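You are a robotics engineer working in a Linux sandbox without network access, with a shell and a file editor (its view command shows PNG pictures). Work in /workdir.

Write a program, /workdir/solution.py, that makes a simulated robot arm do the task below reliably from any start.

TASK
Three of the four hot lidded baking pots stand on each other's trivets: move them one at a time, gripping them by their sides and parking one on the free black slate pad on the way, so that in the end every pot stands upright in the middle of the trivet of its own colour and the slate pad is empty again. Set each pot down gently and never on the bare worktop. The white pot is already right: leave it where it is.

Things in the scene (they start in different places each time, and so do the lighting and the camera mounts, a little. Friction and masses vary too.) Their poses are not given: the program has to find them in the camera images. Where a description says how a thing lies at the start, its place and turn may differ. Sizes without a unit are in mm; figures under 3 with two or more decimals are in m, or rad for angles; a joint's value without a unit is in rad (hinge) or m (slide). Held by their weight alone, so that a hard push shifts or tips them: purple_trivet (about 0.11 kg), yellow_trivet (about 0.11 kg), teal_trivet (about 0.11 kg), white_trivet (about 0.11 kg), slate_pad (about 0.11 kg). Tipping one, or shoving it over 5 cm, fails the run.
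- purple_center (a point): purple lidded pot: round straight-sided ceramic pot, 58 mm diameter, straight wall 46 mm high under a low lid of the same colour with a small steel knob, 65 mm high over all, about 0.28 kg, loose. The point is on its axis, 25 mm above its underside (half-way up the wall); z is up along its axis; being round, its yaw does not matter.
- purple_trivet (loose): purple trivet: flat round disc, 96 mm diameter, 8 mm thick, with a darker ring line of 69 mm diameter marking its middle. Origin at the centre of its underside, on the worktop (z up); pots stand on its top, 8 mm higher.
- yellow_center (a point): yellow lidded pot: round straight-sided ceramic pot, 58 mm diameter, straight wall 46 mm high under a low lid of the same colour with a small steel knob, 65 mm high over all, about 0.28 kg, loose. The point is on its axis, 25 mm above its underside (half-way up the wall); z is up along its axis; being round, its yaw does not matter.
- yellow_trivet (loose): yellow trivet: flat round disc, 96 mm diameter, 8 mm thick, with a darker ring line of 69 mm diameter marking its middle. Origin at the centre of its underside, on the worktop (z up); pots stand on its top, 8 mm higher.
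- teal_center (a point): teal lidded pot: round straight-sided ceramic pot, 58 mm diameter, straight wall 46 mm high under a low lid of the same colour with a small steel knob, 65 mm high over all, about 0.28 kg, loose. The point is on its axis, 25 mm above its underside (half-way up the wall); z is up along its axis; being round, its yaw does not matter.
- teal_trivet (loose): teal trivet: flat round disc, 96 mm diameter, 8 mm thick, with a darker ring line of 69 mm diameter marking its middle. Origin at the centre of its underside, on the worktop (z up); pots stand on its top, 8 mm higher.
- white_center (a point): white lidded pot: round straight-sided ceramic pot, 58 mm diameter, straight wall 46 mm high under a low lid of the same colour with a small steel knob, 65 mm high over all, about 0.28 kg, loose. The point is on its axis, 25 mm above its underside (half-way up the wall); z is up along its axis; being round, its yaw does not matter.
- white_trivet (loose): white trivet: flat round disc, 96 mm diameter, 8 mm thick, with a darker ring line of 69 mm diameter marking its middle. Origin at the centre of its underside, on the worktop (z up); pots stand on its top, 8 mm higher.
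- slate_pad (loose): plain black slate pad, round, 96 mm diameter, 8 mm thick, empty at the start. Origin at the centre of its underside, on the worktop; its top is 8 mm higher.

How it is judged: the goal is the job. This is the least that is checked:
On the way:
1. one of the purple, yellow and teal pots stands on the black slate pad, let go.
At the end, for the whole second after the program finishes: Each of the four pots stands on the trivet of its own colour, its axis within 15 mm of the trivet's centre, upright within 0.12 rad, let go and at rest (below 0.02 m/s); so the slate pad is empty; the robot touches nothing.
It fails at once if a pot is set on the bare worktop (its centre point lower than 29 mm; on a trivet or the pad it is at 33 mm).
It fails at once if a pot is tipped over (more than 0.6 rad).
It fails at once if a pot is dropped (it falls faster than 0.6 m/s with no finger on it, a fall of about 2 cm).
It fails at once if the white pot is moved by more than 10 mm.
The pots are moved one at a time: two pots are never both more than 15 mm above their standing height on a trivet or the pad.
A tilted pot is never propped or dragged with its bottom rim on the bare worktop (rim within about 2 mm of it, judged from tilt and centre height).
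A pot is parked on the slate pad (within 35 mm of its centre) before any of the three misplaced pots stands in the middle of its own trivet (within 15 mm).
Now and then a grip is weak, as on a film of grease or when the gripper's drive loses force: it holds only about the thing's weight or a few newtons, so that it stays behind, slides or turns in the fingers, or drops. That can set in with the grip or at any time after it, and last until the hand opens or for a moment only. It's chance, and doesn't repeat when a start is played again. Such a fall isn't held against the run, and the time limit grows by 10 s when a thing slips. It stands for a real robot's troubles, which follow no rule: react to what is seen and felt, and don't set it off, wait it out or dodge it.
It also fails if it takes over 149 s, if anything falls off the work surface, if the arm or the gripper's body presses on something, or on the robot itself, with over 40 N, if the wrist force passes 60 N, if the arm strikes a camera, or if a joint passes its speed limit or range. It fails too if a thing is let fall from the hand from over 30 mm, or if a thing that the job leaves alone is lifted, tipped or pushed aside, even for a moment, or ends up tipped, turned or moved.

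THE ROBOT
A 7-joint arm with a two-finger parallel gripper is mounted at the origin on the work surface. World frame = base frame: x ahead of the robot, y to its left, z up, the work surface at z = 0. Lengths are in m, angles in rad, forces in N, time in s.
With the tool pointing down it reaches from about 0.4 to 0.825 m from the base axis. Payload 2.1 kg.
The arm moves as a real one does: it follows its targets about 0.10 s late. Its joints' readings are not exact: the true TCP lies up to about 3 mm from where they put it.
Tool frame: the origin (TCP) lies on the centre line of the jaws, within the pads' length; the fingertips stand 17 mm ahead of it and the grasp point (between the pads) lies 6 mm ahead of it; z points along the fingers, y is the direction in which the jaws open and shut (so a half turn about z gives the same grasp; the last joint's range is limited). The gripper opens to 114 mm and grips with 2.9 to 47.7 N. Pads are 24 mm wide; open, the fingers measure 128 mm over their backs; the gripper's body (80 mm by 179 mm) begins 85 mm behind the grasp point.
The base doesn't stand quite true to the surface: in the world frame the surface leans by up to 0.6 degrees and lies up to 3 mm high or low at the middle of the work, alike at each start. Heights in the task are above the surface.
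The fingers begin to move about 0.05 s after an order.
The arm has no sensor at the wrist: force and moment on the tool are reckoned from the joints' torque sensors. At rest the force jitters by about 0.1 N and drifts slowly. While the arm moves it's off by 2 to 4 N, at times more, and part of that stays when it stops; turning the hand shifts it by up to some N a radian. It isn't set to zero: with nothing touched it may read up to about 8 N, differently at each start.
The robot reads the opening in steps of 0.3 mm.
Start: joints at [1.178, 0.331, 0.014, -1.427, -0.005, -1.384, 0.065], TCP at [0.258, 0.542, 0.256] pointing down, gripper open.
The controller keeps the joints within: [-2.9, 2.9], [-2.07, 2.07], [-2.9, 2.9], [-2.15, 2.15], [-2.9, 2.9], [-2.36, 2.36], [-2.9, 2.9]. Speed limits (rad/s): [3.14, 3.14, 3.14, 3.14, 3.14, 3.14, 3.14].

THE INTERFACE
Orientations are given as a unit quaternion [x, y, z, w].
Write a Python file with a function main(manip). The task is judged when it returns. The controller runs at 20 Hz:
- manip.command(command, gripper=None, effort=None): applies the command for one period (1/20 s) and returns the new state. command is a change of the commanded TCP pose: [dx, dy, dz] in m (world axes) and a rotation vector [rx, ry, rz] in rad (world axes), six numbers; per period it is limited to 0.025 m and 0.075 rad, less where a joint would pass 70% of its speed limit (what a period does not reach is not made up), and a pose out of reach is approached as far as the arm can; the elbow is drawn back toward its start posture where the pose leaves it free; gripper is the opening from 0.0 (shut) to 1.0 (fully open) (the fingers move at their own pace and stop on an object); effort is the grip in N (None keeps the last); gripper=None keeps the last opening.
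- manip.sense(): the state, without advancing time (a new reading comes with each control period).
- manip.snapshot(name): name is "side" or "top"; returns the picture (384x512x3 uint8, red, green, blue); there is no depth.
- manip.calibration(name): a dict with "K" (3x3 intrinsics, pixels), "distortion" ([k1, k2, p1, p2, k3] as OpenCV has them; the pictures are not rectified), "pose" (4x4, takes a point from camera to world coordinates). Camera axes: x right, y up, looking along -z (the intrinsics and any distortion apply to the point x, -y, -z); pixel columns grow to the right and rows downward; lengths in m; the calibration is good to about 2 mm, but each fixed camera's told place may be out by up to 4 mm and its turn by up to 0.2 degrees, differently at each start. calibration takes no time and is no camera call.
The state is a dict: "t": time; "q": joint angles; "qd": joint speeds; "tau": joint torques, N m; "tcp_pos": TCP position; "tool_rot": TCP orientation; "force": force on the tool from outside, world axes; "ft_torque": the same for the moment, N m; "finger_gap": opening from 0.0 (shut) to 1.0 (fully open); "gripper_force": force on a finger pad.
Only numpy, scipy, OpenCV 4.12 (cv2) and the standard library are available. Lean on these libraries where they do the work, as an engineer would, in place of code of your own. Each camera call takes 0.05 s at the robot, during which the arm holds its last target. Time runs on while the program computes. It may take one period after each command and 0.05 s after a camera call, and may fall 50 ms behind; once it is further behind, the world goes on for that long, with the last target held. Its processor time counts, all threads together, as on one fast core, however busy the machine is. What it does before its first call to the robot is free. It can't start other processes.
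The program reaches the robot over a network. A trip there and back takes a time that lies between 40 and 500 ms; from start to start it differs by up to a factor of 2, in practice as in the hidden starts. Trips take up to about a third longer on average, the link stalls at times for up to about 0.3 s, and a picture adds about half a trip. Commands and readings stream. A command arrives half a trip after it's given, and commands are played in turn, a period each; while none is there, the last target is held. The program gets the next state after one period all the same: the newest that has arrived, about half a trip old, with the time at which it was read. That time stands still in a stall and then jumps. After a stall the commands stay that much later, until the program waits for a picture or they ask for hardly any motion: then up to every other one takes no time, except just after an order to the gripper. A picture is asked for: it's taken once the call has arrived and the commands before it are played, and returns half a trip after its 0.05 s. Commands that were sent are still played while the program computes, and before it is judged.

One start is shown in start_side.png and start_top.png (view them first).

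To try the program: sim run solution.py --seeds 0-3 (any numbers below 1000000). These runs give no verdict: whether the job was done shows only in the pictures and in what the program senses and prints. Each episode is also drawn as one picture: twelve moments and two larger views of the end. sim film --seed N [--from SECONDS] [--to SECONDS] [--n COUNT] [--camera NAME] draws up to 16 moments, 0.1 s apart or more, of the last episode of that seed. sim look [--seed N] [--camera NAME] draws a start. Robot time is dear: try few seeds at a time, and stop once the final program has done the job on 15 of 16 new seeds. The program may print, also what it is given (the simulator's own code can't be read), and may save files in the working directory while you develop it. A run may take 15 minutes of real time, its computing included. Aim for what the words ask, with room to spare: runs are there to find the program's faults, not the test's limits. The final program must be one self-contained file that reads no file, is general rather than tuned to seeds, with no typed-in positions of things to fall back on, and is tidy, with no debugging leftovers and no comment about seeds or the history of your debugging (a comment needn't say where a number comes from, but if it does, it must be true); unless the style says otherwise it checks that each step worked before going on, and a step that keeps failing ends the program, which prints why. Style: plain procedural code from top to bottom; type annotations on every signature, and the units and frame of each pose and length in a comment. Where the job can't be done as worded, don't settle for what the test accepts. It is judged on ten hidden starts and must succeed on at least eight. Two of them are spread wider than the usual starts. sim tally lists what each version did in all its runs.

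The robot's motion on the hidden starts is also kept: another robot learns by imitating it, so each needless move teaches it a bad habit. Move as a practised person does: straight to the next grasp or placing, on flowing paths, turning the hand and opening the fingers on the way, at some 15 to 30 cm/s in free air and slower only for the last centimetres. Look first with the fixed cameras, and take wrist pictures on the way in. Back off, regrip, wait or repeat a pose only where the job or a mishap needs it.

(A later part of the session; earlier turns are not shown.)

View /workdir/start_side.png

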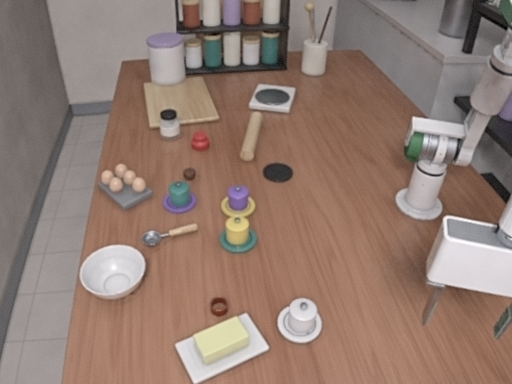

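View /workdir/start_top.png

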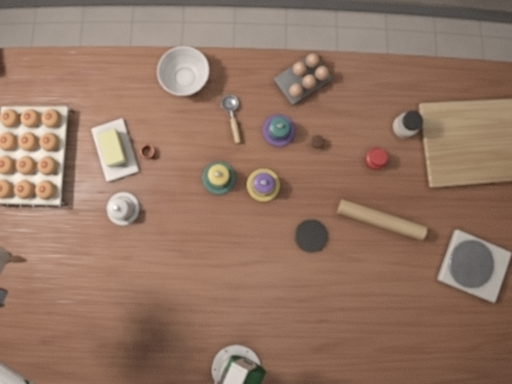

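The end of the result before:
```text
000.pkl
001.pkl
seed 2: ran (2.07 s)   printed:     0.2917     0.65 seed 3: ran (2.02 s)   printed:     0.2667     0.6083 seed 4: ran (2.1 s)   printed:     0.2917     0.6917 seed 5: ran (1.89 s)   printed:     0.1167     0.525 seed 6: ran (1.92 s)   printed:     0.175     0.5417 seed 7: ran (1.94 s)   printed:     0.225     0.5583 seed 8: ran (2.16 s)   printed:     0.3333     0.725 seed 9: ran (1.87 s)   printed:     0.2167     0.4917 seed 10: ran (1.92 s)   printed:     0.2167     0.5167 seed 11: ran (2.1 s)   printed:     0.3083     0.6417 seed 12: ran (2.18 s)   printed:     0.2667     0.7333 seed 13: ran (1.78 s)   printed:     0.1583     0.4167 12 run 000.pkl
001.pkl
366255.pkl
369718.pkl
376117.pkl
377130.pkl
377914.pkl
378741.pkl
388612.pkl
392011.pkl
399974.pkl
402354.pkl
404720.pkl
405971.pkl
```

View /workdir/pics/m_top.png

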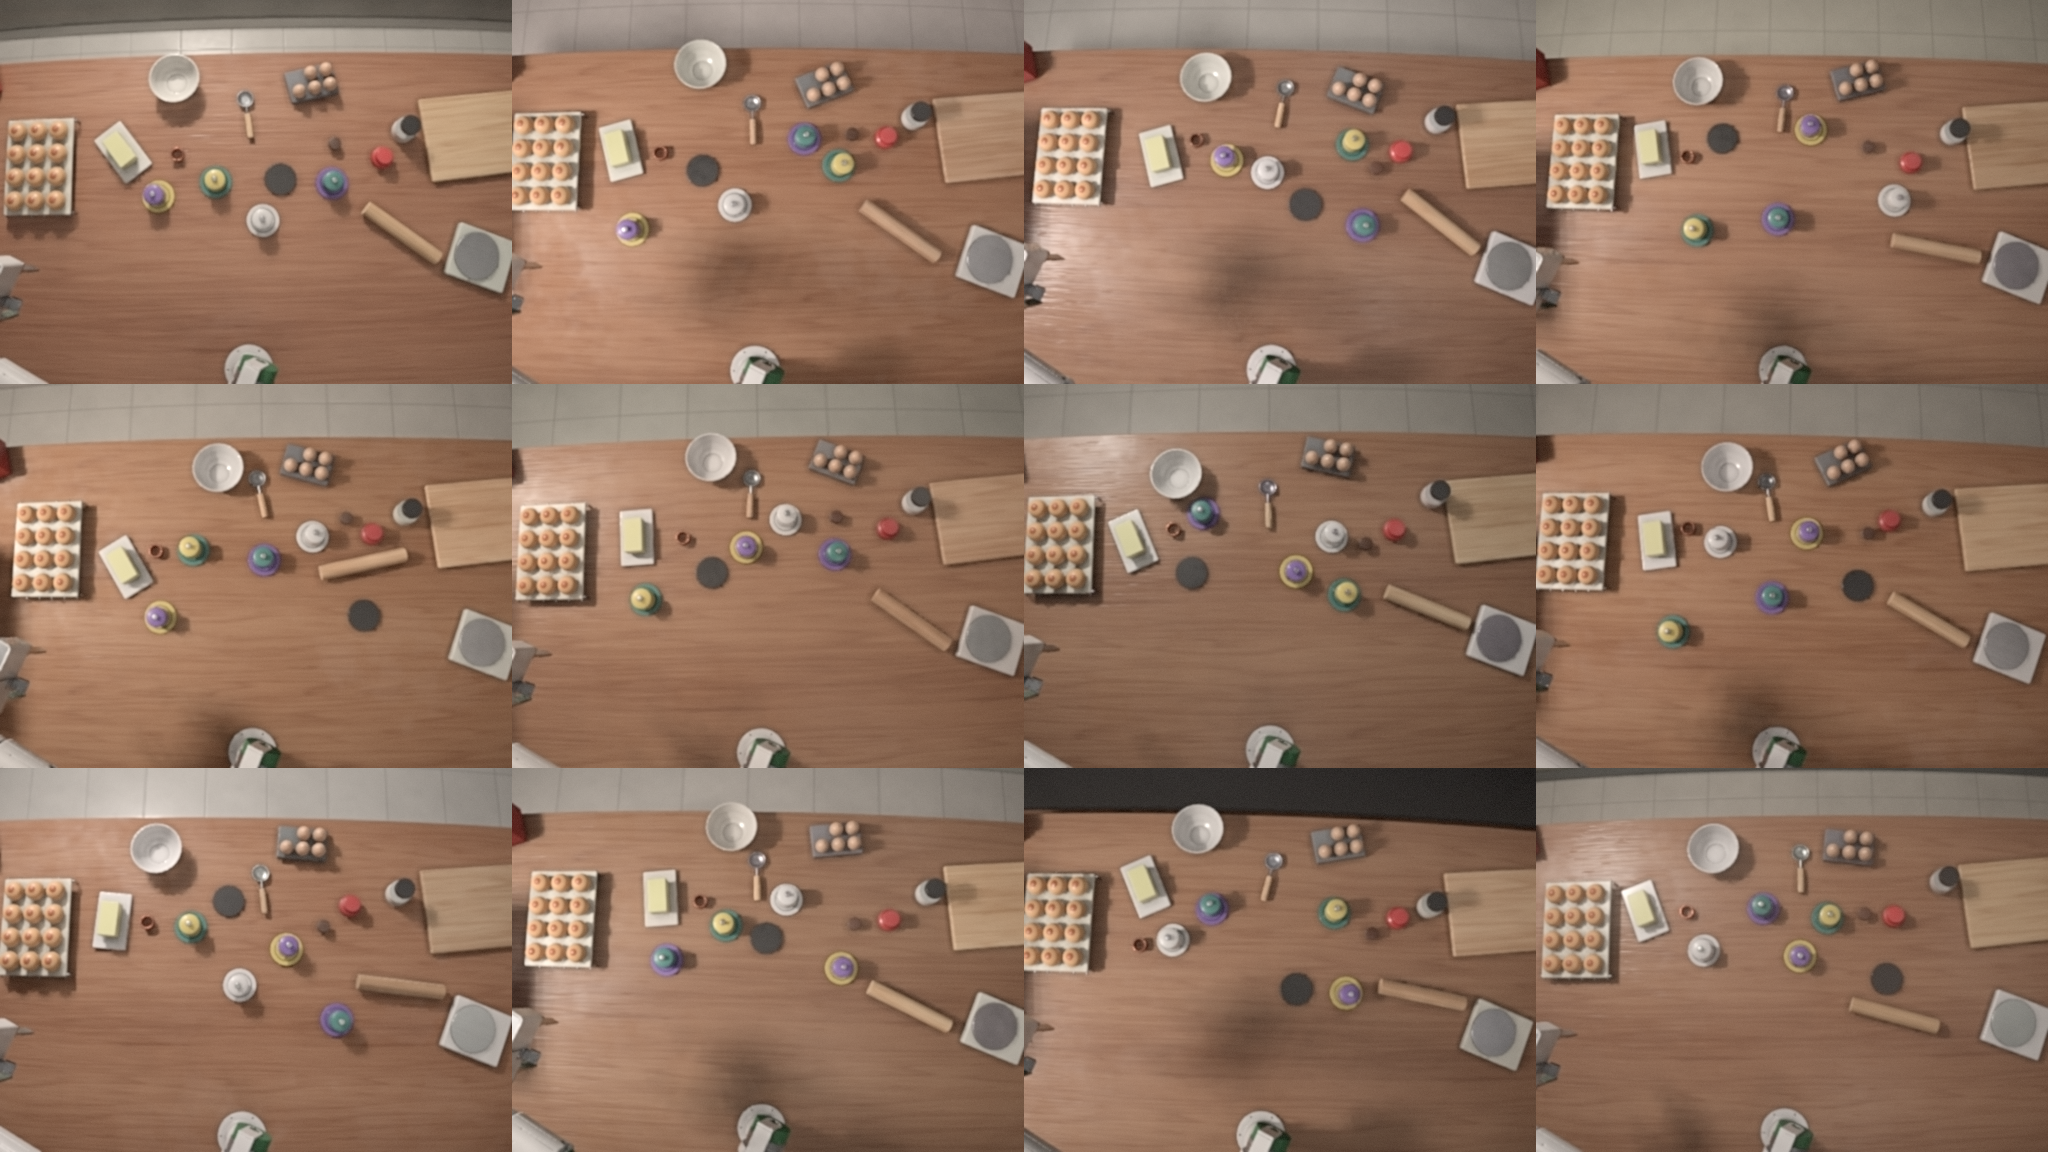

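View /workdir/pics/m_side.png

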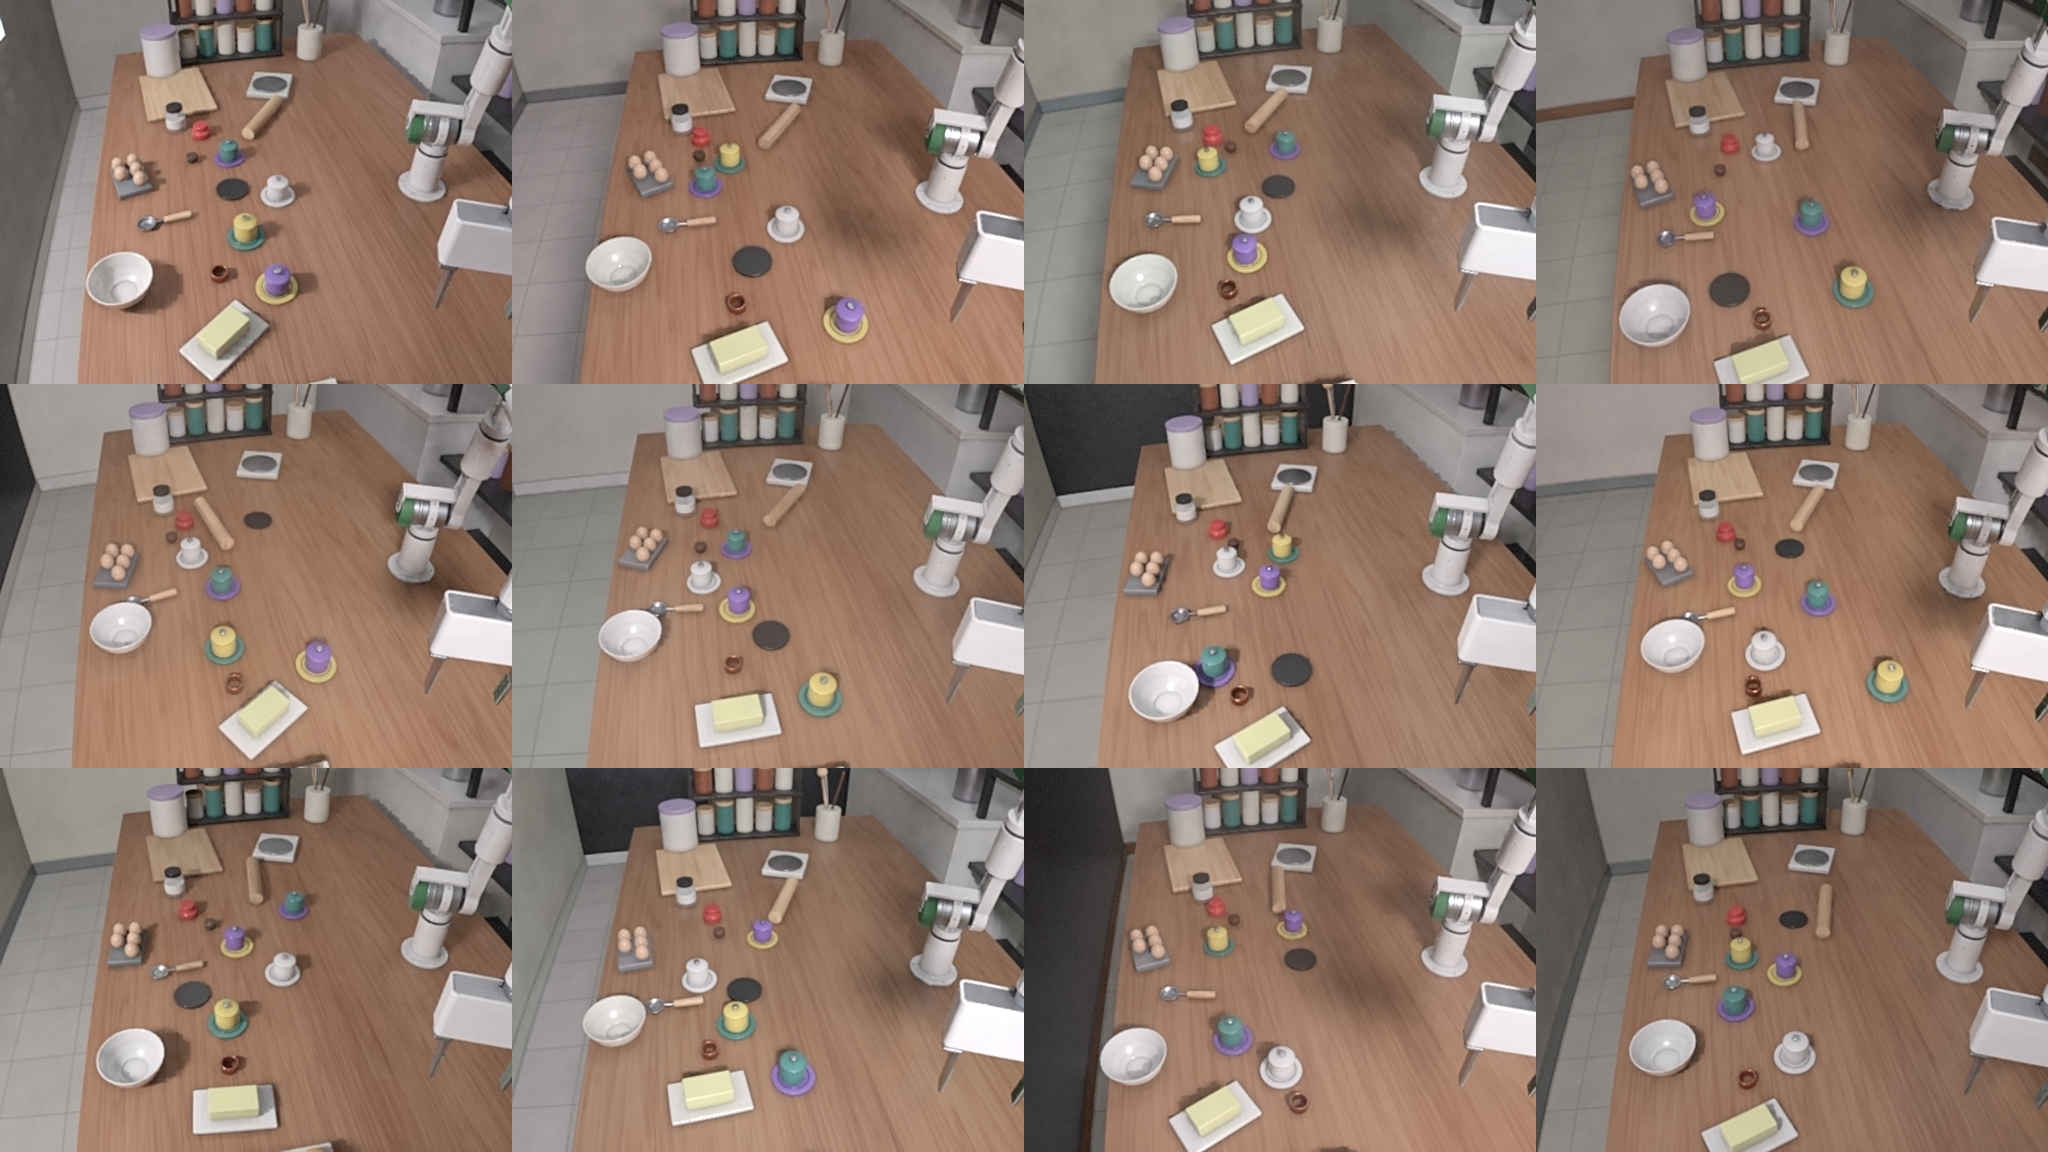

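```bash
cd /workdir; cat > z.py <<'E'
import pickle,glob,cv2,numpy as np
D=[pickle.load(open(f,'rb')) for f in sorted(glob.glob('data/*.pkl'))]
d=D[6]
a=cv2.resize(d['top'][60:240,120:400,::-1],None,fx=6,fy=6,interpolation=cv2.INTER_CUBIC)
b=cv2.resize(d['side'][120:340,100:512,::-1],None,fx=4,fy=4,interpolation=cv2.INTER_CUBIC)
cv2.imwrite('pics/za.png',a);cv2.imwrite('pics/zb.png',b)
for d in D: print(d['ctop']['pose'][:3,3].round(3),d['cside']['pose'][:3,3].round(3),d['s']['tcp_pos'].round(4),d['s']['force'].round(1), d['s']['tool_rot'].round(4))
E
python3 z.py
```

View /workdir/pics/za.png

View /workdir/pics/zb.png

```text
[ 0.369 -0.02   1.28 ] [0.669 0.839 0.801] [0.2545 0.5448 0.2527] [-0.3 -3.2 -0.8] [ 0.8447  0.5352 -0.002  -0.002 ]
[ 0.384 -0.03   1.258] [0.669 0.824 0.787] [0.2545 0.5448 0.2527] [ 2.   1.7 -2.8] [ 0.8447  0.5352 -0.002  -0.002 ]
[ 0.366 -0.028  1.264] [0.651 0.819 0.806] [0.2545 0.5448 0.2527] [ 0.8 -2.  -0. ] [ 0.8447  0.5352 -0.002  -0.002 ]
[ 0.37  -0.033  1.285] [0.685 0.812 0.815] [0.2545 0.5448 0.2527] [-4.3 -1.3 -0.8] [ 0.8447  0.5352 -0.002  -0.002 ]
[ 0.376 -0.027  1.29 ] [0.675 0.822 0.827] [0.2545 0.5448 0.2527] [-1.8  1.7 -2.1] [ 0.8447  0.5352 -0.002  -0.002 ]
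[ 0.377 -0.021  1.284] [0.683 0.84  0.81 ] [0.2545 0.5448 0.2527] [-0.8 -0.4 -0. ] [ 0.8447  0.5352 -0.002  -0.002 ]
[ 0.378 -0.007  1.272] [0.653 0.835 0.805] [0.2545 0.5448 0.2527] [-0.5 -1.7 -0.7] [ 0.8447  0.5352 -0.002  -0.002 ]
[ 0.379 -0.002  1.283] [0.665 0.841 0.822] [0.2545 0.5448 0.2527] [-0.2  0.  -2.8] [ 0.8447  0.5352 -0.002  -0.002 ]
[ 0.389 -0.013  1.273] [0.653 0.842 0.817] [0.2545 0.5448 0.2527] [ 3.   2.4 -0.7] [ 0.8447  0.5352 -0.002  -0.002 ]
[ 0.392 -0.019  1.285] [0.649 0.846 0.786] [0.2545 0.5448 0.2527] [1.3 1.  2.1] [ 0.8447  0.5352 -0.002  -0.002 ]
[ 0.4   -0.01   1.274] [0.685 0.827 0.824] [0.2545 0.5448 0.2527] [-0.5 -1.2  2.3] [ 0.8447  0.5352 -0.002  -0.002 ]
[ 0.402 -0.023  1.285] [0.656 0.831 0.815] [0.2545 0.5448 0.2527] [-2.2  4.   0.8] [ 0.8447  0.5352 -0.002  -0.002 ]
[ 0.405 -0.028  1.29 ] [0.687 0.841 0.824] [0.2545 0.5448 0.2527] [1.6 3.9 2.3] [ 0.8447  0.5352 -0.002  -0.002 ]
[ 0.406 -0.034  1.273] [0.67  0.823 0.798] [0.2545 0.5448 0.2527] [-0.   3.   0.2] [ 0.8447  0.5352 -0.002  -0.002 ]
```

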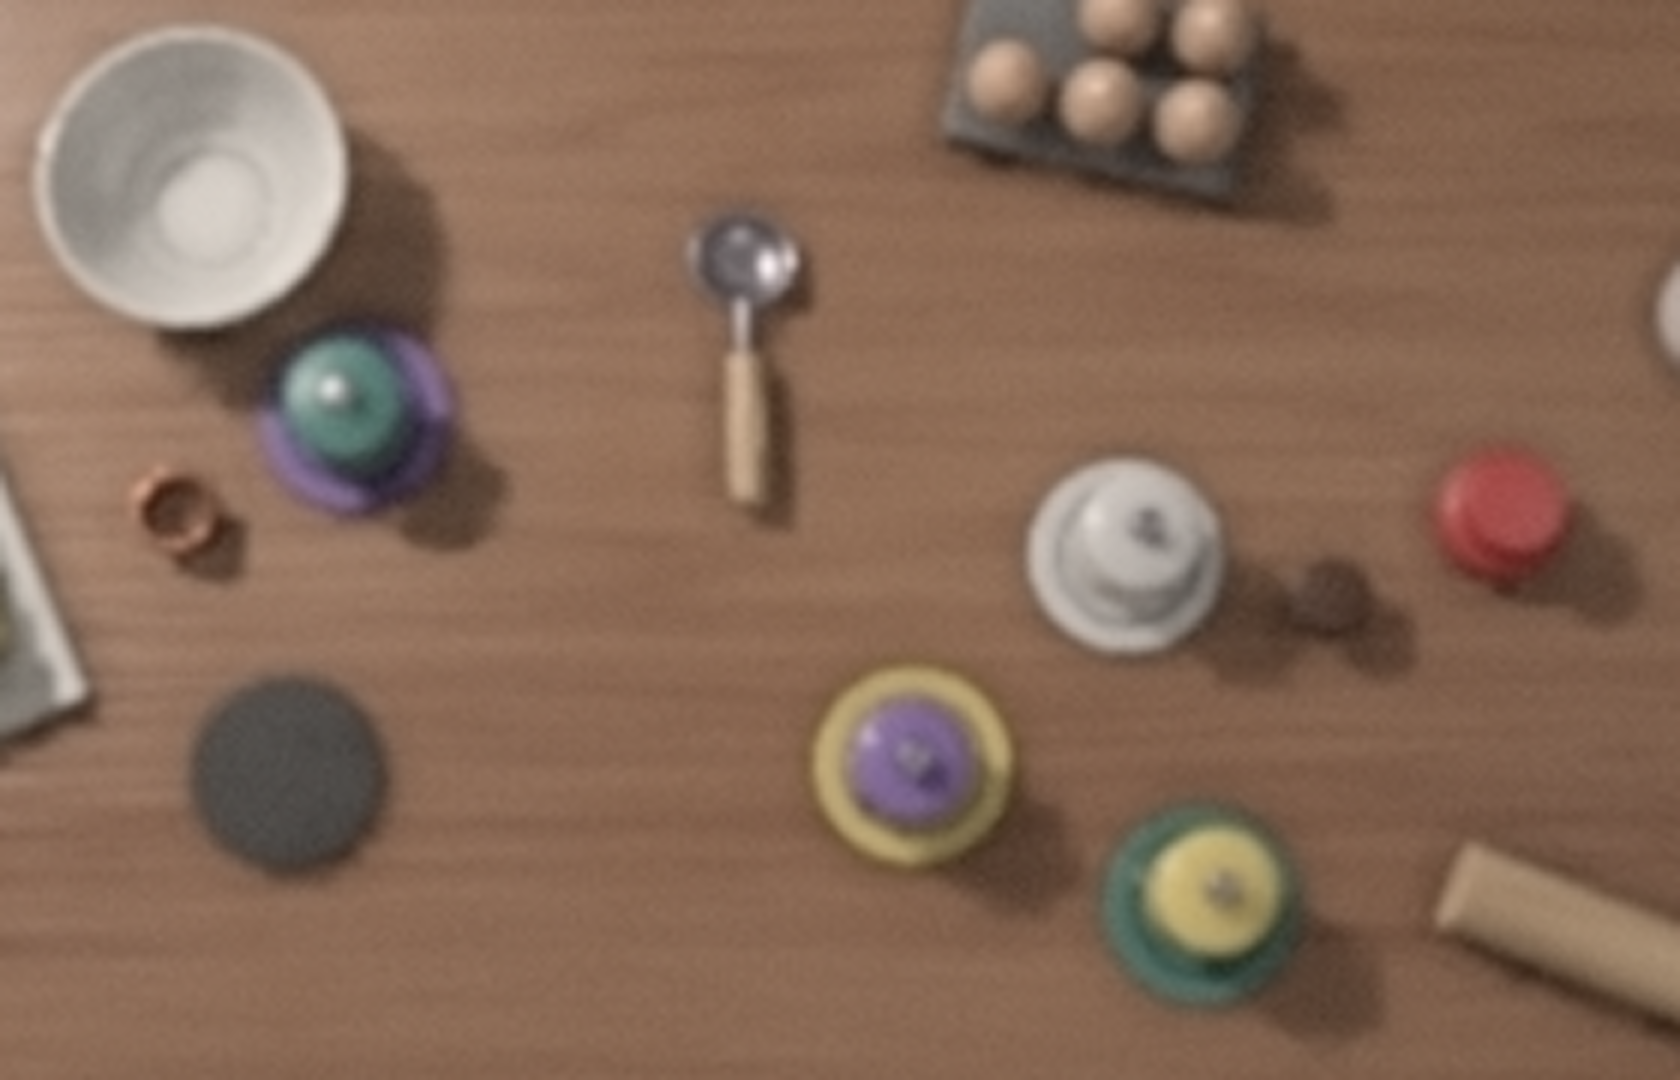

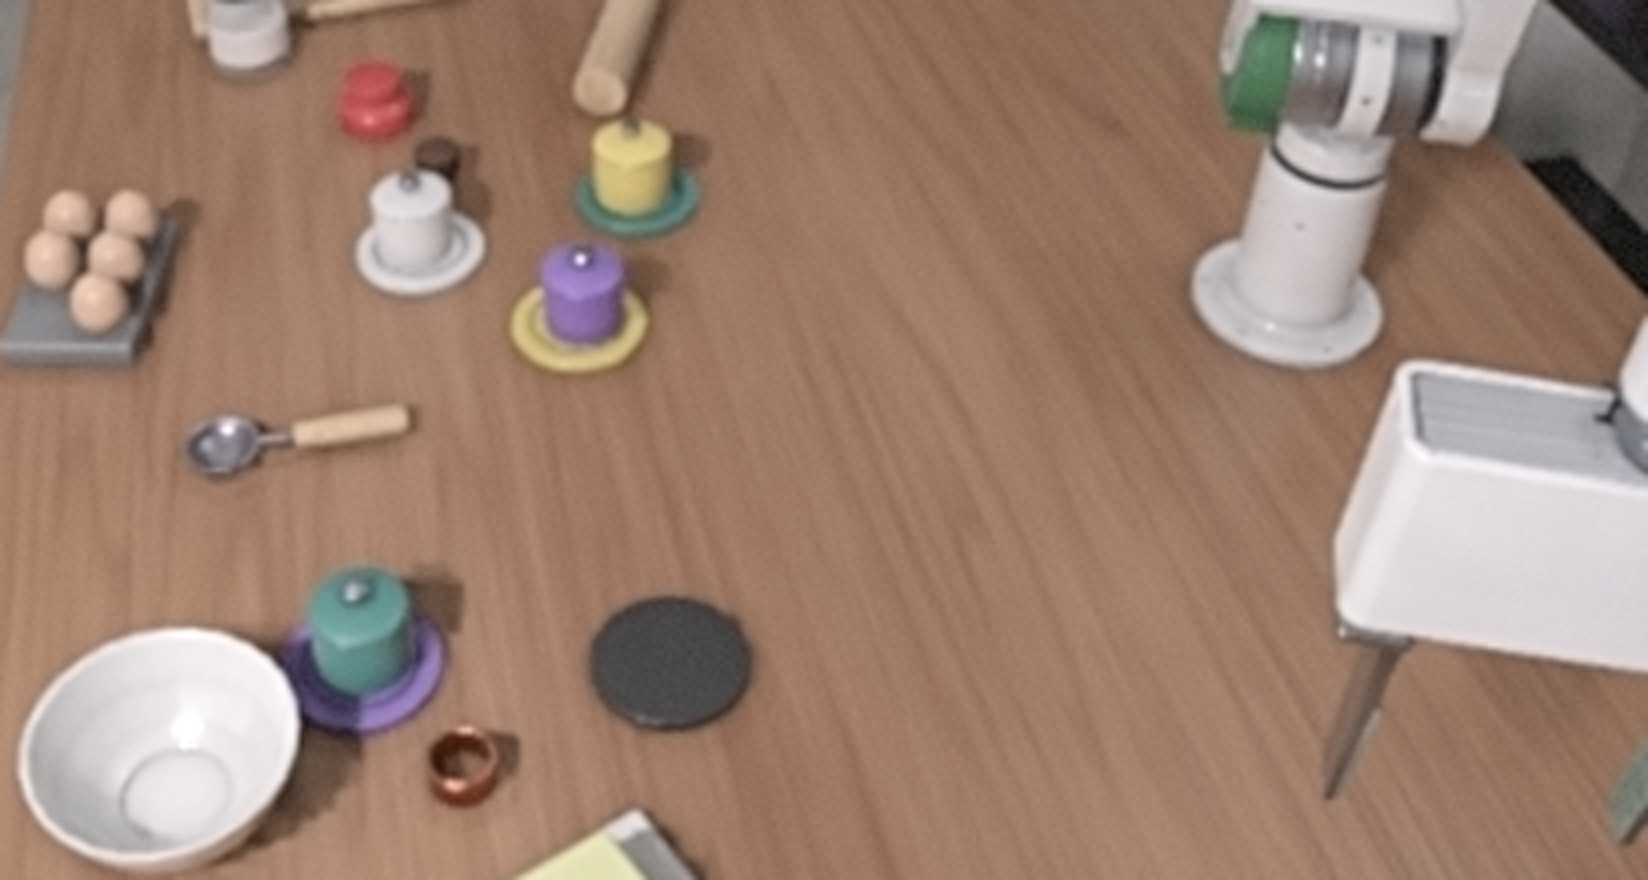

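```bash
cd /workdir; cat > z.py <<'E'
import pickle,glob,cv2,numpy as np
D=[pickle.load(open(f,'rb')) for f in sorted(glob.glob('data/*.pkl'))]
out=[]
for n,roi in(('top',np.s_[70:290,80:440]),('side',np.s_[100:384,110:380])):
    can=np.full((900,900,3),255,np.uint8)
    H=np.zeros((300,300));C=np.zeros((300,300,3))
    for d in D:
        p=cv2.GaussianBlur(d[n].astype(np.float32),(0,0),.7)[roi].reshape(-1,3)
        s=p.sum(1)+15
        a=(p[:,0]-p[:,1])/s;b=((p[:,0]+p[:,1])/2-p[:,2])/s
        i=np.clip((150-b*500).astype(int),0,299);j=np.clip((150+a*500).astype(int),0,299)
        np.add.at(H,(i,j),1);np.add.at(C,(i,j),p[:,::-1])
    al=np.clip(np.log1p(H)/4,0,1)[...,None]
    can=cv2.resize((C/np.maximum(H,1)[...,None]*al+255*(1-al)).astype(np.uint8),None,fx=3,fy=3,interpolation=0)
    for k in range(0,900,75): can[k,:]=180 if k!=450 else 0;can[:,k]=180 if k!=450 else 0
    out.append(can)
cv2.imwrite('pics/za.png',np.hstack(out))
E
python3 z.py; python3 -c "import matplotlib; print(1)"
```

View /workdir/pics/za.png

```text
Traceback (most recent call last):
  File "<string>", line 1, in <module>
    import matplotlib; print(1)
    ^^^^^^^^^^^^^^^^^
ModuleNotFoundError: No module named 'matplotlib'
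```

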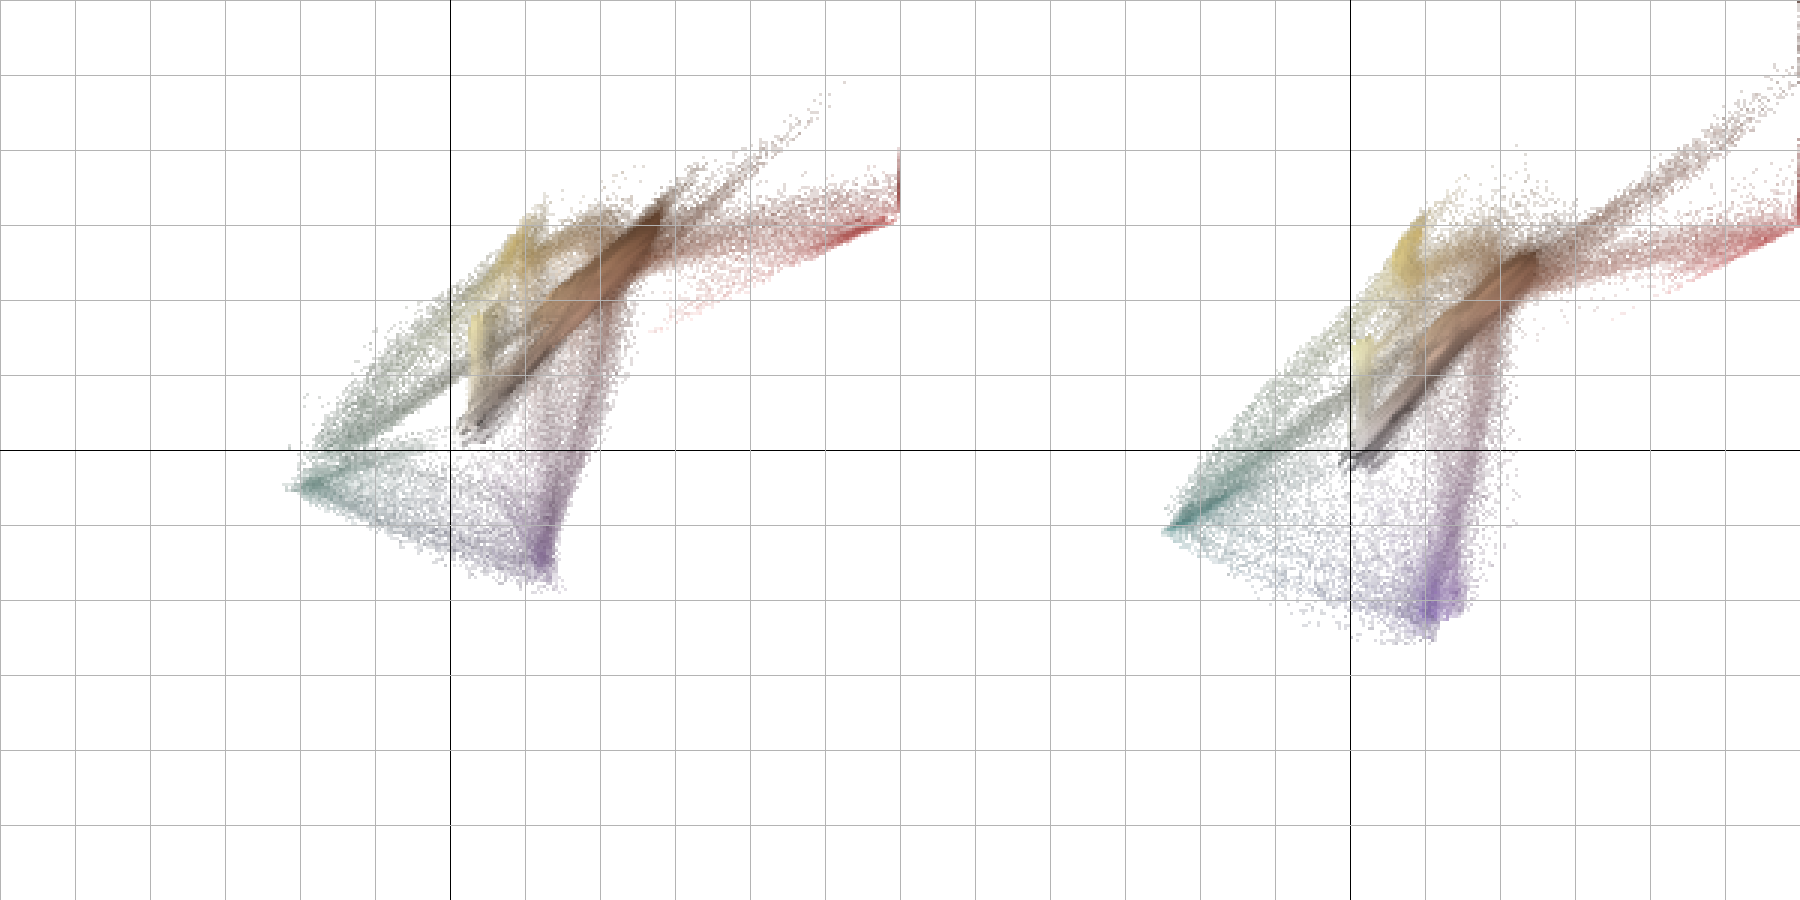

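```bash
cd /workdir; cat > vis.py <<'E'
"""Put three misplaced pots on the trivets of their own colours, by way of the slate pad.

Lengths are in m, angles in rad, forces in N and times in s. Positions are in the world
(base) frame unless a comment says pixels. A yaw is the heading of the tool's x axis about
world z, with the tool pointing down; the jaws close at right angles to it.
"""
from typing import Any

import cv2
import numpy as np
from scipy.optimize import least_squares
from scipy.spatial.transform import Rotation

COLOURS = ("purple", "yellow", "teal")
PAD = "slate"

POT_RADIUS = 0.029  # m
DISC_RADIUS = 0.048  # m, trivets and pad
DISC_TOP = 0.008  # m above the worktop
# Round shapes as rings of (radius, height above the underside), m.
POT_SHAPE = np.array([[POT_RADIUS, 0.001], [POT_RADIUS, 0.048]])
DISC_SHAPE = np.array([[DISC_RADIUS, 0.001], [DISC_RADIUS, DISC_TOP]])

# Plan of the worktop: PLAN[i, j] is the world xy of a cell, m.
CELL = 0.004  # m
PLAN = np.stack(np.meshgrid(np.arange(0.1, 0.95, CELL), np.arange(-0.7, 0.7, CELL), indexing="ij"), -1)
PLAN_RADIUS = np.linalg.norm(PLAN, axis=-1)  # m from the base axis


# ---------------------------------------------------------------- seeing

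def project(camera: dict, points: np.ndarray) -> np.ndarray:
    """Pixels (column, row) of world points (..., 3) in m."""
    pose = np.asarray(camera["pose"])
    local = (points.reshape(-1, 3) - pose[:3, 3]) @ pose[:3, :3] * [1, -1, -1]
    pixels, _ = cv2.projectPoints(local, np.zeros(3), np.zeros(3), np.asarray(camera["K"]),
                                  np.asarray(camera["distortion"]))
    return pixels.reshape(*points.shape[:-1], 2).astype(np.float32)


def open_camera(manip: Any, name: str) -> dict:
    """A camera's calibration, with the pixel that shows each plan cell at half a pot's height."""
    camera = dict(manip.calibration(name), name=name)
    camera["plan_pixels"] = project(camera, np.dstack([PLAN, np.full(PLAN_RADIUS.shape, 0.025)]))
    return camera


def tints(picture: np.ndarray) -> tuple[np.ndarray, np.ndarray, np.ndarray]:
    """Per pixel: redness and yellowness, which shade hardly changes, and relative brightness."""
    red, green, blue = cv2.split(cv2.GaussianBlur(picture.astype(np.float32), (0, 0), 0.6))
    total = red + green + blue + 15
    return (red - green) / total, ((red + green) / 2 - blue) / total, total / np.median(total[::4, ::4])


def likeness(picture: np.ndarray, colour: str) -> np.ndarray:
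    """Per pixel: from -1 (not this colour) through 0 (on its edge) to 1 (this colour)."""
    red, yellow, bright = tints(picture)
    if colour == "purple":
        margin = np.minimum(red - yellow - 0.05, 0.03 - yellow)
    elif colour == "yellow":
        margin = np.minimum(yellow - red - 0.05, yellow - 0.085)
    elif colour == "teal":
        margin = np.minimum(-0.015 - red, 0.05 - yellow)
    else:
        grey = np.minimum(0.065 - abs(red + yellow) / 2, 0.04 - abs(red - yellow))
        margin = np.minimum(grey, 0.2 * (0.9 - bright))
    return np.clip(margin / 0.03, -1, 1)


def search(camera: dict, like: np.ndarray, inner: float, outer: float) -> np.ndarray:
    """Rough world xy (m) of the best coloured ring within reach, radii inner to outer (m)."""
    offsets = np.arange(-18, 19) * CELL
    radius = np.hypot(*np.meshgrid(offsets, offsets))
    ring = (radius >= inner) & (radius <= outer)
    rest = (radius < inner - 0.012) | ((radius > outer + 0.008) & (radius < outer + 0.022))
    plan = cv2.remap(np.maximum(like, 0), camera["plan_pixels"], None, cv2.INTER_LINEAR)
    score = cv2.filter2D(plan, -1, ring / ring.sum() - rest / rest.sum())
    score[(PLAN_RADIUS < 0.3) | (PLAN_RADIUS > 0.87)] = -1
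    print('   s',round(float(score.max()),2),end='')
    k=np.unravel_index(score.argmax(), score.shape); print('/',round(float(score[np.linalg.norm(PLAN-PLAN[k],axis=-1)>.07].max()),2),end='')
    return PLAN[np.unravel_index(score.argmax(), score.shape)]


def fit_outline(camera: dict, like: np.ndarray, shape: np.ndarray, xy: np.ndarray,
                base: float) -> tuple[np.ndarray, float]:
    """Fit an upright round shape, its underside at world z = base (m), to the colour's edges.

    Starts from xy; returns the world xy of the axis (m) and the share of the outline seen.
    """
    angles = np.linspace(0, 2 * np.pi, 48, endpoint=False)
    normals = np.column_stack([np.cos(angles), np.sin(angles)])
    rings = np.vstack([np.column_stack([r * normals, np.full(len(normals), base + z)]) for r, z in shape])
    seen = 0.0
    for span in (6.0, 4.0, 2.5):  # pixels searched to either side of the outline
        pixels = project(camera, rings + [*xy, 0])
        outline = pixels[np.argmax(normals @ pixels.T, axis=1)]
        steps = np.arange(-span, span, 0.1)
        rays = outline[:, None] + steps[:, None] * normals[:, None]
        inside = cv2.remap(like, rays.astype(np.float32), None, cv2.INTER_LINEAR) > 0
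        leaving = inside[:, :-1] & ~inside[:, 1:]
        found = leaving.any(axis=1)
        if found.sum() < 12:
            return xy, 0.0
        edge = steps[np.where(leaving, abs(steps[:-1]), np.inf).argmin(axis=1)][found]
        centre = project(camera, rings.mean(axis=0) + [*xy, 0] + 0.001 * np.eye(3, k=-1))
        # Unknowns: the shift in world x and y (mm) and how far the colour bleeds (pixels).
        slopes = np.column_stack([normals[found] @ (centre[1:] - centre[0]).T, np.ones(len(edge))])
        fit = least_squares(edge_misfit, np.zeros(3), args=(slopes, edge), loss="cauchy",
                            f_scale=span / 6, ftol=1e-3)
        xy = xy + 0.001 * fit.x[:2]
        seen = float(np.sum(abs(fit.fun[:-1]) < 0.8) / len(normals))
    print(f' [{seen:.2f} {fit.x[2]:.2f}]',end='')
    return xy, seen


def edge_misfit(unknowns: np.ndarray, slopes: np.ndarray, edge: np.ndarray) -> np.ndarray:
    """Distances (pixels) from the shifted outline to the edges, and a term against bleeding."""
    return np.append(slopes @ unknowns - edge, unknowns[2])
E
cat > tv.py <<'E'
import pickle,glob,time
from vis import *
class M:
    def __init__(s,d): s.d=d
    def calibration(s,n): return s.d['c'+n]
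R=[]
for f in sorted(glob.glob('data/*.pkl')):
    d=pickle.load(open(f,'rb'));t=time.process_time()
    ct,cs=open_camera(M(d),'top'),open_camera(M(d),'side');t1=time.process_time()
    r=[]
    for c,sh in [(c,0) for c in COLOURS+(PAD,)]+[(c,1) for c in COLOURS]:
        l=likeness(d['top'],c)
        xy=search(ct,l,0 if sh or c==PAD else .036,.027 if sh else .046)
        a,_=fit_outline(ct,l,POT_SHAPE if sh else DISC_SHAPE,xy,.008*sh)
        b,_=fit_outline(cs,likeness(d['side'],c),POT_SHAPE if sh else DISC_SHAPE,a,.008*sh)
        print(' ',c,sh,a.round(3),round(np.linalg.norm(a),3),((b-a)*1000).round(1)); r.append((b-a)*1000)
    print(f,t1-t,time.process_time()-t1);r=np.array(r);R.append(r)
R=np.array(R);print(R.mean(1).round(1));R-=R.mean(1,keepdims=True);print(R.mean(0).round(1),R.std(0).round(1))
E
python3 tv.py
```

```text
   s 0.8/ 0.18 [1.00 0.11] [0.81 0.51]  purple 0 [ 0.532 -0.249] 0.588 [ 3.2 -5. ]
   s 0.52/ 0.17 [0.71 0.64] [0.73 0.49]  yellow 0 [0.503 0.266] 0.569 [ 4.4 -3.6]
   s 0.42/ 0.16 [0.73 -1.18] [0.77 -0.99]  teal 0 [0.543 0.095] 0.551 [ 4.1 -3.5]
   s 0.76/ 0.34 [1.00 -1.64] [0.98 -1.56]  slate 0 [ 0.547 -0.097] 0.556 [ 3.6 -4.7]
   s 0.88/ 0.33 [1.00 -1.51] [0.65 -0.48]  purple 1 [0.505 0.275] 0.575 [  2.8 -12.6]
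   s 0.87/ 0.38 [0.88 -0.02] [0.83 -0.37]  yellow 1 [0.542 0.093] 0.55 [ 4.8 -7.4]
   s 0.96/ 0.2 [0.98 -0.80] [1.00 -1.01]  teal 1 [ 0.534 -0.248] 0.589 [ 3.5 -1.7]
data/000.pkl 0.10263934899999994 0.24717491400000013
   s 0.77/ 0.17 [1.00 0.14] [0.83 0.41]  purple 0 [ 0.669 -0.144] 0.684 [-4.4  5.3]
   s 0.49/ 0.18 [0.67 0.38] [0.73 0.45]  yellow 0 [0.406 0.357] 0.54 [-5.1  1.2]
   s 0.47/ 0.19 [0.65 -1.12] [0.67 -1.14]  teal 0 [ 0.589 -0.243] 0.637 [-3.9  5.8]
   s 0.76/ 0.34 [1.00 -1.78] [1.00 -1.69]  slate 0 [0.575 0.155] 0.596 [-4.6  2.9]
   s 0.8/ 0.33 [0.94 -1.63] [0.67 -0.21]  purple 1 [0.405 0.363] 0.544 [-6.  -6.4]
   s 0.9/ 0.32 [0.92 0.51] [0.90 -0.19]  yellow 1 [ 0.589 -0.253] 0.641 [-6.   4.1]
   s 0.94/ 0.3 [0.96 -0.75] [0.81 -0.65]  teal 1 [ 0.669 -0.144] 0.684 [-6.4  6.5]
data/001.pkl 0.08250047099999991 0.2147293240000001
   s 0.94/ 0.17 [1.00 0.68] [0.83 0.68]  purple 0 [ 0.417 -0.254] 0.488 [3.2 2.2]
   s 0.49/ 0.17 [0.69 0.58] [0.75 0.97]  yellow 0 [0.597 0.147] 0.615 [3.9 5.5]
   s 0.48/ 0.16 [0.65 -0.95] [0.79 -0.68]  teal 0 [ 0.655 -0.221] 0.691 [3.5 4.4]
   s 0.81/ 0.33 [1.00 -1.16] [1.00 -0.80]  slate 0 [ 0.473 -0.086] 0.48 [2.1 1.6]
   s 0.92/ 0.32 [1.00 -1.39] [0.77 0.02]  purple 1 [0.605 0.152] 0.624 [ 0.9 -2.5]
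   s 0.93/ 0.37 [0.85 0.25] [0.67 -0.03]  yellow 1 [ 0.662 -0.224] 0.698 [2.7 2.2]
   s 0.96/ 0.33 [1.00 -0.49] [0.98 -0.81]  teal 1 [ 0.416 -0.254] 0.488 [2.7 4. ]
data/366255.pkl 0.054676700999999994 0.22584606699999976
   s 0.92/ 0.15 [1.00 0.25] [0.81 0.47]  purple 0 [0.434 0.023] 0.435 [4.8 4.5]
   s 0.52/ 0.19 [0.73 0.84] [0.77 0.18]  yellow 0 [ 0.705 -0.072] 0.709 [5.  9.7]
   s 0.4/ 0.15 [0.67 -1.40] [0.73 -1.22]  teal 0 [0.397 0.262] 0.475 [4.2 4.1]
   s 0.72/ 0.35 [1.00 -2.16] [0.98 -2.10]  slate 0 [0.676 0.196] 0.704 [4.8 7.9]
   s 0.92/ 0.32 [0.94 -1.61] [0.81 -0.26]  purple 1 [ 0.712 -0.068] 0.715 [1.5 3.2]
   s 0.84/ 0.39 [0.83 0.64] [0.81 0.02]  yellow 1 [0.404 0.262] 0.482 [ 0.5 -1.1]
   s 0.93/ 0.3 [1.00 -0.22] [0.94 -0.96]  teal 1 [0.436 0.019] 0.437 [4.7 5.6]
data/369718.pkl 0.06630732499999992 0.2569848920000002
   s 0.76/ 0.16 [0.98 0.11] [0.81 0.41]  purple 0 [ 0.558 -0.039] 0.559 [8.6 0.1]
   s 0.54/ 0.19 [0.73 1.03] [0.73 0.43]  yellow 0 [0.389 0.27 ] 0.473 [ 8.6 -0.2]
   s 0.46/ 0.14 [0.65 -1.09] [0.77 -1.34]  teal 0 [0.589 0.174] 0.615 [8.7 0.6]
   s 0.73/ 0.32 [1.00 -2.03]  slate 0 [ 0.389 -0.334] 0.513 [ 8.  -0.4]
   s 0.8/ 0.39 [0.88 -1.81] [0.77 -0.33]  purple 1 [0.388 0.273] 0.474 [ 7.4 -6.5]
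   s 0.88/ 0.34 [0.92 0.63] [0.79 0.46]  yellow 1 [0.595 0.179] 0.621 [ 3.6 -4.6]
   s 0.94/ 0.27 [0.96 -0.64] [0.92 -1.21]  teal 1 [ 0.562 -0.036] 0.563 [ 6.4 -0.1]
data/376117.pkl 0.07967129100000037 0.259556173
   s 0.71/ 0.15 [0.81 0.09] [0.83 0.36]  purple 0 [ 0.578 -0.231] 0.622 [-0.4 11.5]
   s 0.53/ 0.2 [1.00 1.04] [0.75 0.43]  yellow 0 [0.606 0.033] 0.607 [-1.7 10.5]
   s 0.34/ 0.15 [0.65 -1.27] [0.75 -1.05]  teal 0 [0.458 0.335] 0.568 [-3.   5.4]
   s 0.72/ 0.31 [1.00 -1.85] [0.98 -1.98]  slate 0 [0.533 0.137] 0.55 [-2.1  7.6]
   s 0.9/ 0.37 [1.00 -1.37] [0.75 -0.39]  purple 1 [0.603 0.031] 0.604 [-4.9  5.2]
   s 0.82/ 0.21 [0.79 0.81] [0.75 0.10]  yellow 1 [0.456 0.337] 0.567 [-4.2 -0.1]
   s 0.95/ 0.22 [0.94 -0.90] [0.98 -1.11]  teal 1 [ 0.579 -0.234] 0.624 [-1.7 14. ]
data/377130.pkl 0.07045457399999977 0.21266246200000039
   s 0.67/ 0.17 [0.75 0.51] [0.60 0.49]  purple 0 [0.692 0.193] 0.719 [-0.1  2.8]
   s 0.72/ 0.15 [1.00 1.45] [0.75 0.81]  yellow 0 [ 0.514 -0.081] 0.52 [2.6 2.2]
   s 0.5/ 0.19 [0.69 -0.77] [0.77 -0.83]  teal 0 [ 0.443 -0.22 ] 0.495 [3.2 2.5]
   s 0.84/ 0.31 [1.00 -0.94] [1.00 -1.16]  slate 0 [0.515 0.227] 0.563 [0.9 0.9]
   s 0.93/ 0.34 [1.00 -1.10] [0.79 -0.25]  purple 1 [ 0.512 -0.078] 0.518 [ 2. -3.]
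   s 0.92/ 0.24 [0.79 0.48] [0.88 0.09]  yellow 1 [ 0.449 -0.224] 0.502 [ 1.1 -1.2]
   s 0.87/ 0.31 [1.00 -0.32] [0.69 -0.71]  teal 1 [0.692 0.193] 0.718 [0.6 3.5]
data/377914.pkl 0.05195531099999995 0.19418635800000006
   s 0.91/ 0.14 [1.00 0.22] [0.79 0.35]  purple 0 [0.449 0.023] 0.45 [3.1 7.3]
   s 0.52/ 0.2 [0.83 1.07] [0.77 0.75]  yellow 0 [ 0.643 -0.078] 0.648 [2.3 8.4]
   s 0.42/ 0.15 [0.67 -1.14] [0.75 -1.08]  teal 0 [0.344 0.311] 0.464 [3.1 5.3]
   s 0.71/ 0.29 [0.96 -2.26] [1.00 -2.27]  slate 0 [ 0.489 -0.232] 0.541 [3.2 9.1]
   s 0.93/ 0.35 [0.96 -1.46] [0.88 -0.45]  purple 1 [ 0.644 -0.083] 0.649 [0.2 4.9]
   s 0.86/ 0.28 [0.69 0.34] [0.71 0.29]  yellow 1 [0.345 0.309] 0.464 [3.1 1.6]
   s 0.95/ 0.22 [1.00 -0.15] [0.92 -0.67]  teal 1 [0.453 0.02 ] 0.453 [3.3 8.6]
data/378741.pkl 0.05483499599999986 0.20806530099999998
   s 0.76/ 0.15 [0.90 0.45] [0.83 0.58]  purple 0 [ 0.336 -0.271] 0.432 [ 2.8 -4.5]
   s 0.55/ 0.17 [0.75 0.98] [0.75 1.04]  yellow 0 [ 0.541 -0.124] 0.555 [ 3.7 -1. ]
   s 0.47/ 0.14 [0.71 -0.95] [0.75 -0.68]  teal 0 [0.607 0.159] 0.628 [0.9 1.8]
   s 0.8/ 0.35 [1.00 -1.26] [1.00 -1.01]  slate 0 [0.687 0.048] 0.688 [1.5 1.1]
   s 0.85/ 0.38 [1.00 -1.53] [0.75 -0.32]  purple 1 [ 0.549 -0.127] 0.564 [ 1.2 -4.8]
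   s 0.81/ 0.41 [0.85 -0.30] [0.75 -0.15]  yellow 1 [0.607 0.157] 0.627 [ 1.4 -1.4]
   s 0.95/ 0.25 [0.94 -0.63] [1.00 -0.68]  teal 1 [ 0.333 -0.274] 0.431 [ 3.4 -1.8]
data/388612.pkl 0.07087591000000026 0.1957949779999999
   s 0.71/ 0.16 [0.81 0.38] [0.79 0.92]  purple 0 [0.485 0.293] 0.566 [0.  4.6]
   s 0.54/ 0.2 [1.00 1.25] [0.77 0.84]  yellow 0 [ 0.472 -0.226] 0.523 [-1.5  2.1]
   s 0.51/ 0.16 [0.71 -0.89] [0.77 -0.52]  teal 0 [0.592 0.119] 0.603 [-0.3  4.6]
   s 0.81/ 0.38 [0.94 -1.13] [0.90 -0.80]  slate 0 [ 0.557 -0.002] 0.557 [-0.1  1.1]
   s 0.91/ 0.41 [0.98 -1.29] [0.79 -0.08]  purple 1 [ 0.473 -0.226] 0.524 [-2.  -4.1]
   s 0.88/ 0.26 [0.77 -0.14] [0.77 0.49]  yellow 1 [0.593 0.12 ] 0.605 [-2.1 -0.8]
   s 0.89/ 0.26 [0.90 -1.05] [0.90 -0.17]  teal 1 [0.489 0.291] 0.569 [-1.3  3.1]
data/392011.pkl 0.060004630999999975 0.19942311400000046
   s 0.69/ 0.15 [0.79 0.32] [0.77 0.67]  purple 0 [0.655 0.163] 0.675 [-2.1 -0.3]
   s 0.55/ 0.18 [0.75 1.27] [0.77 0.32]  yellow 0 [ 0.416 -0.24 ] 0.48 [-2.6 -2.9]
   s 0.45/ 0.15 [0.62 -0.85] [0.75 -1.44]  teal 0 [ 0.653 -0.201] 0.684 [-2.3 -1. ]
   s 0.78/ 0.36 [1.00 -1.43] [0.98 -2.25]  slate 0 [ 0.424 -0.093] 0.434 [-2.5 -3.8]
   s 0.89/ 0.45 [0.98 -1.40] [0.81 -0.20]  purple 1 [ 0.413 -0.244] 0.479 [-4.2 -9.4]
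   s 0.87/ 0.34 [0.92 0.95] [0.85 0.01]  yellow 1 [ 0.658 -0.204] 0.689 [-5.7 -2.3]
   s 0.95/ 0.26 [0.90 -0.93] [0.81 -0.71]  teal 1 [0.661 0.163] 0.68 [-3.5 -1.7]
data/399974.pkl 0.05609925199999921 0.20320050000000034
   s 0.7/ 0.15 [0.79 0.22] [0.79 0.68]  purple 0 [0.662 0.06 ] 0.664 [-4.6  0.2]
   s 0.55/ 0.18 [1.00 0.87] [0.77 0.74]  yellow 0 [ 0.518 -0.049] 0.52 [-4.4 -0.3]
   s 0.41/ 0.16 [0.62 -1.31] [0.77 -0.89]  teal 0 [ 0.631 -0.131] 0.644 [-4.3  0. ]
   s 0.66/ 0.21 [1.00 -2.14] [0.94 -2.01]  slate 0 [ 0.447 -0.306] 0.541 [-4.3 -2.5]
   s 0.83/ 0.36 [1.00 -1.09] [0.73 -0.22]  purple 1 [ 0.514 -0.049] 0.516 [-5.6 -5.2]
   s 0.89/ 0.15 [0.90 0.57] [0.85 0.11]  yellow 1 [ 0.634 -0.139] 0.649 [-6.5 -1.4]
   s 0.83/ 0.3 [0.96 -1.33] [0.94 -0.64]  teal 1 [0.664 0.061] 0.667 [-6.7  1.6]
data/402354.pkl 0.051872594999999855 0.20943450800000019
   s 0.64/ 0.16 [0.73 0.03] [0.75 0.33]  purple 0 [0.51  0.257] 0.572 [-1.4  6.9]
   s 0.47/ 0.18 [0.73 0.61] [0.77 0.05]  yellow 0 [ 0.66  -0.176] 0.683 [ 0.4 10.6]
   s 0.33/ 0.16 [0.65 -1.34] [0.56 -2.38]  teal 0 [ 0.529 -0.294] 0.605 [ 1.4 10.9]
   s 0.53/ 0.35 [0.73 -2.40]  slate 0 [ 0.473 -0.069] 0.478 [-0.9  9.6]
   s 0.93/ 0.39 [0.96 -1.41] [0.73 -0.41]  purple 1 [ 0.659 -0.181] 0.684 [-2.5  5. ]
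   s 0.9/ 0.25 [0.85 0.86] [0.90 -0.08]  yellow 1 [ 0.531 -0.295] 0.608 [-1.7  9.6]
   s 0.81/ 0.18 [0.90 -1.75] [0.83 -1.20]  teal 1 [0.513 0.262] 0.576 [-2.9  5.3]
data/404720.pkl 0.0593459980000004 0.21484916899999984
   s 0.68/ 0.14 [0.83 -0.18] [0.77 0.45]  purple 0 [0.537 0.217] 0.579 [2.8 4.3]
   s 0.52/ 0.18 [0.85 1.16] [0.75 1.01]  yellow 0 [0.614 0.106] 0.623 [2.6 4.7]
   s 0.2/ 0.14 [0.56 -1.79] [0.77 -0.90]  teal 0 [ 0.681 -0.013] 0.682 [2.3 4.5]
   s 0.38/ 0.16 [0.96 -1.84]  slate 0 [ 0.479 -0.145] 0.501 [1.2 4.7]
   s 0.85/ 0.32 [0.96 -1.82] [0.73 -0.53]  purple 1 [0.614 0.109] 0.624 [-0.6 -0.1]
   s 0.87/ 0.32 [0.96 1.12] [0.79 -0.09]  yellow 1 [ 0.685 -0.019] 0.685 [-3.3  2.1]
   s 0.82/ 0.17 [0.96 -1.61] [0.98 -1.10]  teal 1 [0.538 0.218] 0.58 [1.6 3.1]
data/405971.pkl 0.06192672800000043 0.2076487699999996
[[ 3.8 -5.5]
 [-5.2  2.8]
 [ 2.7  2.5]
 [ 3.6  4.8]
 [ 7.3 -1.6]
 [-2.6  7.7]
 [ 1.5  1.1]
 [ 2.6  6.5]
 [ 2.1 -1.5]
 [-1.   1.5]
 [-3.3 -3.1]
 [-5.2 -1.1]
 [-1.1  8.3]
 [ 1.   3.3]]
[[ 0.7  1. ]
 [ 0.8  1.5]
 [ 0.8  1.4]
 [ 0.3  0.7]
 [-1.1 -4.4]
 [-1.3 -1.9]
 [-0.2  1.7]] [[0.9 1.8]
 [0.7 1.5]
 [0.9 1.6]
 [0.6 1.4]
 [0.8 2.1]
 [1.5 2.7]
 [1.  2.1]]
```

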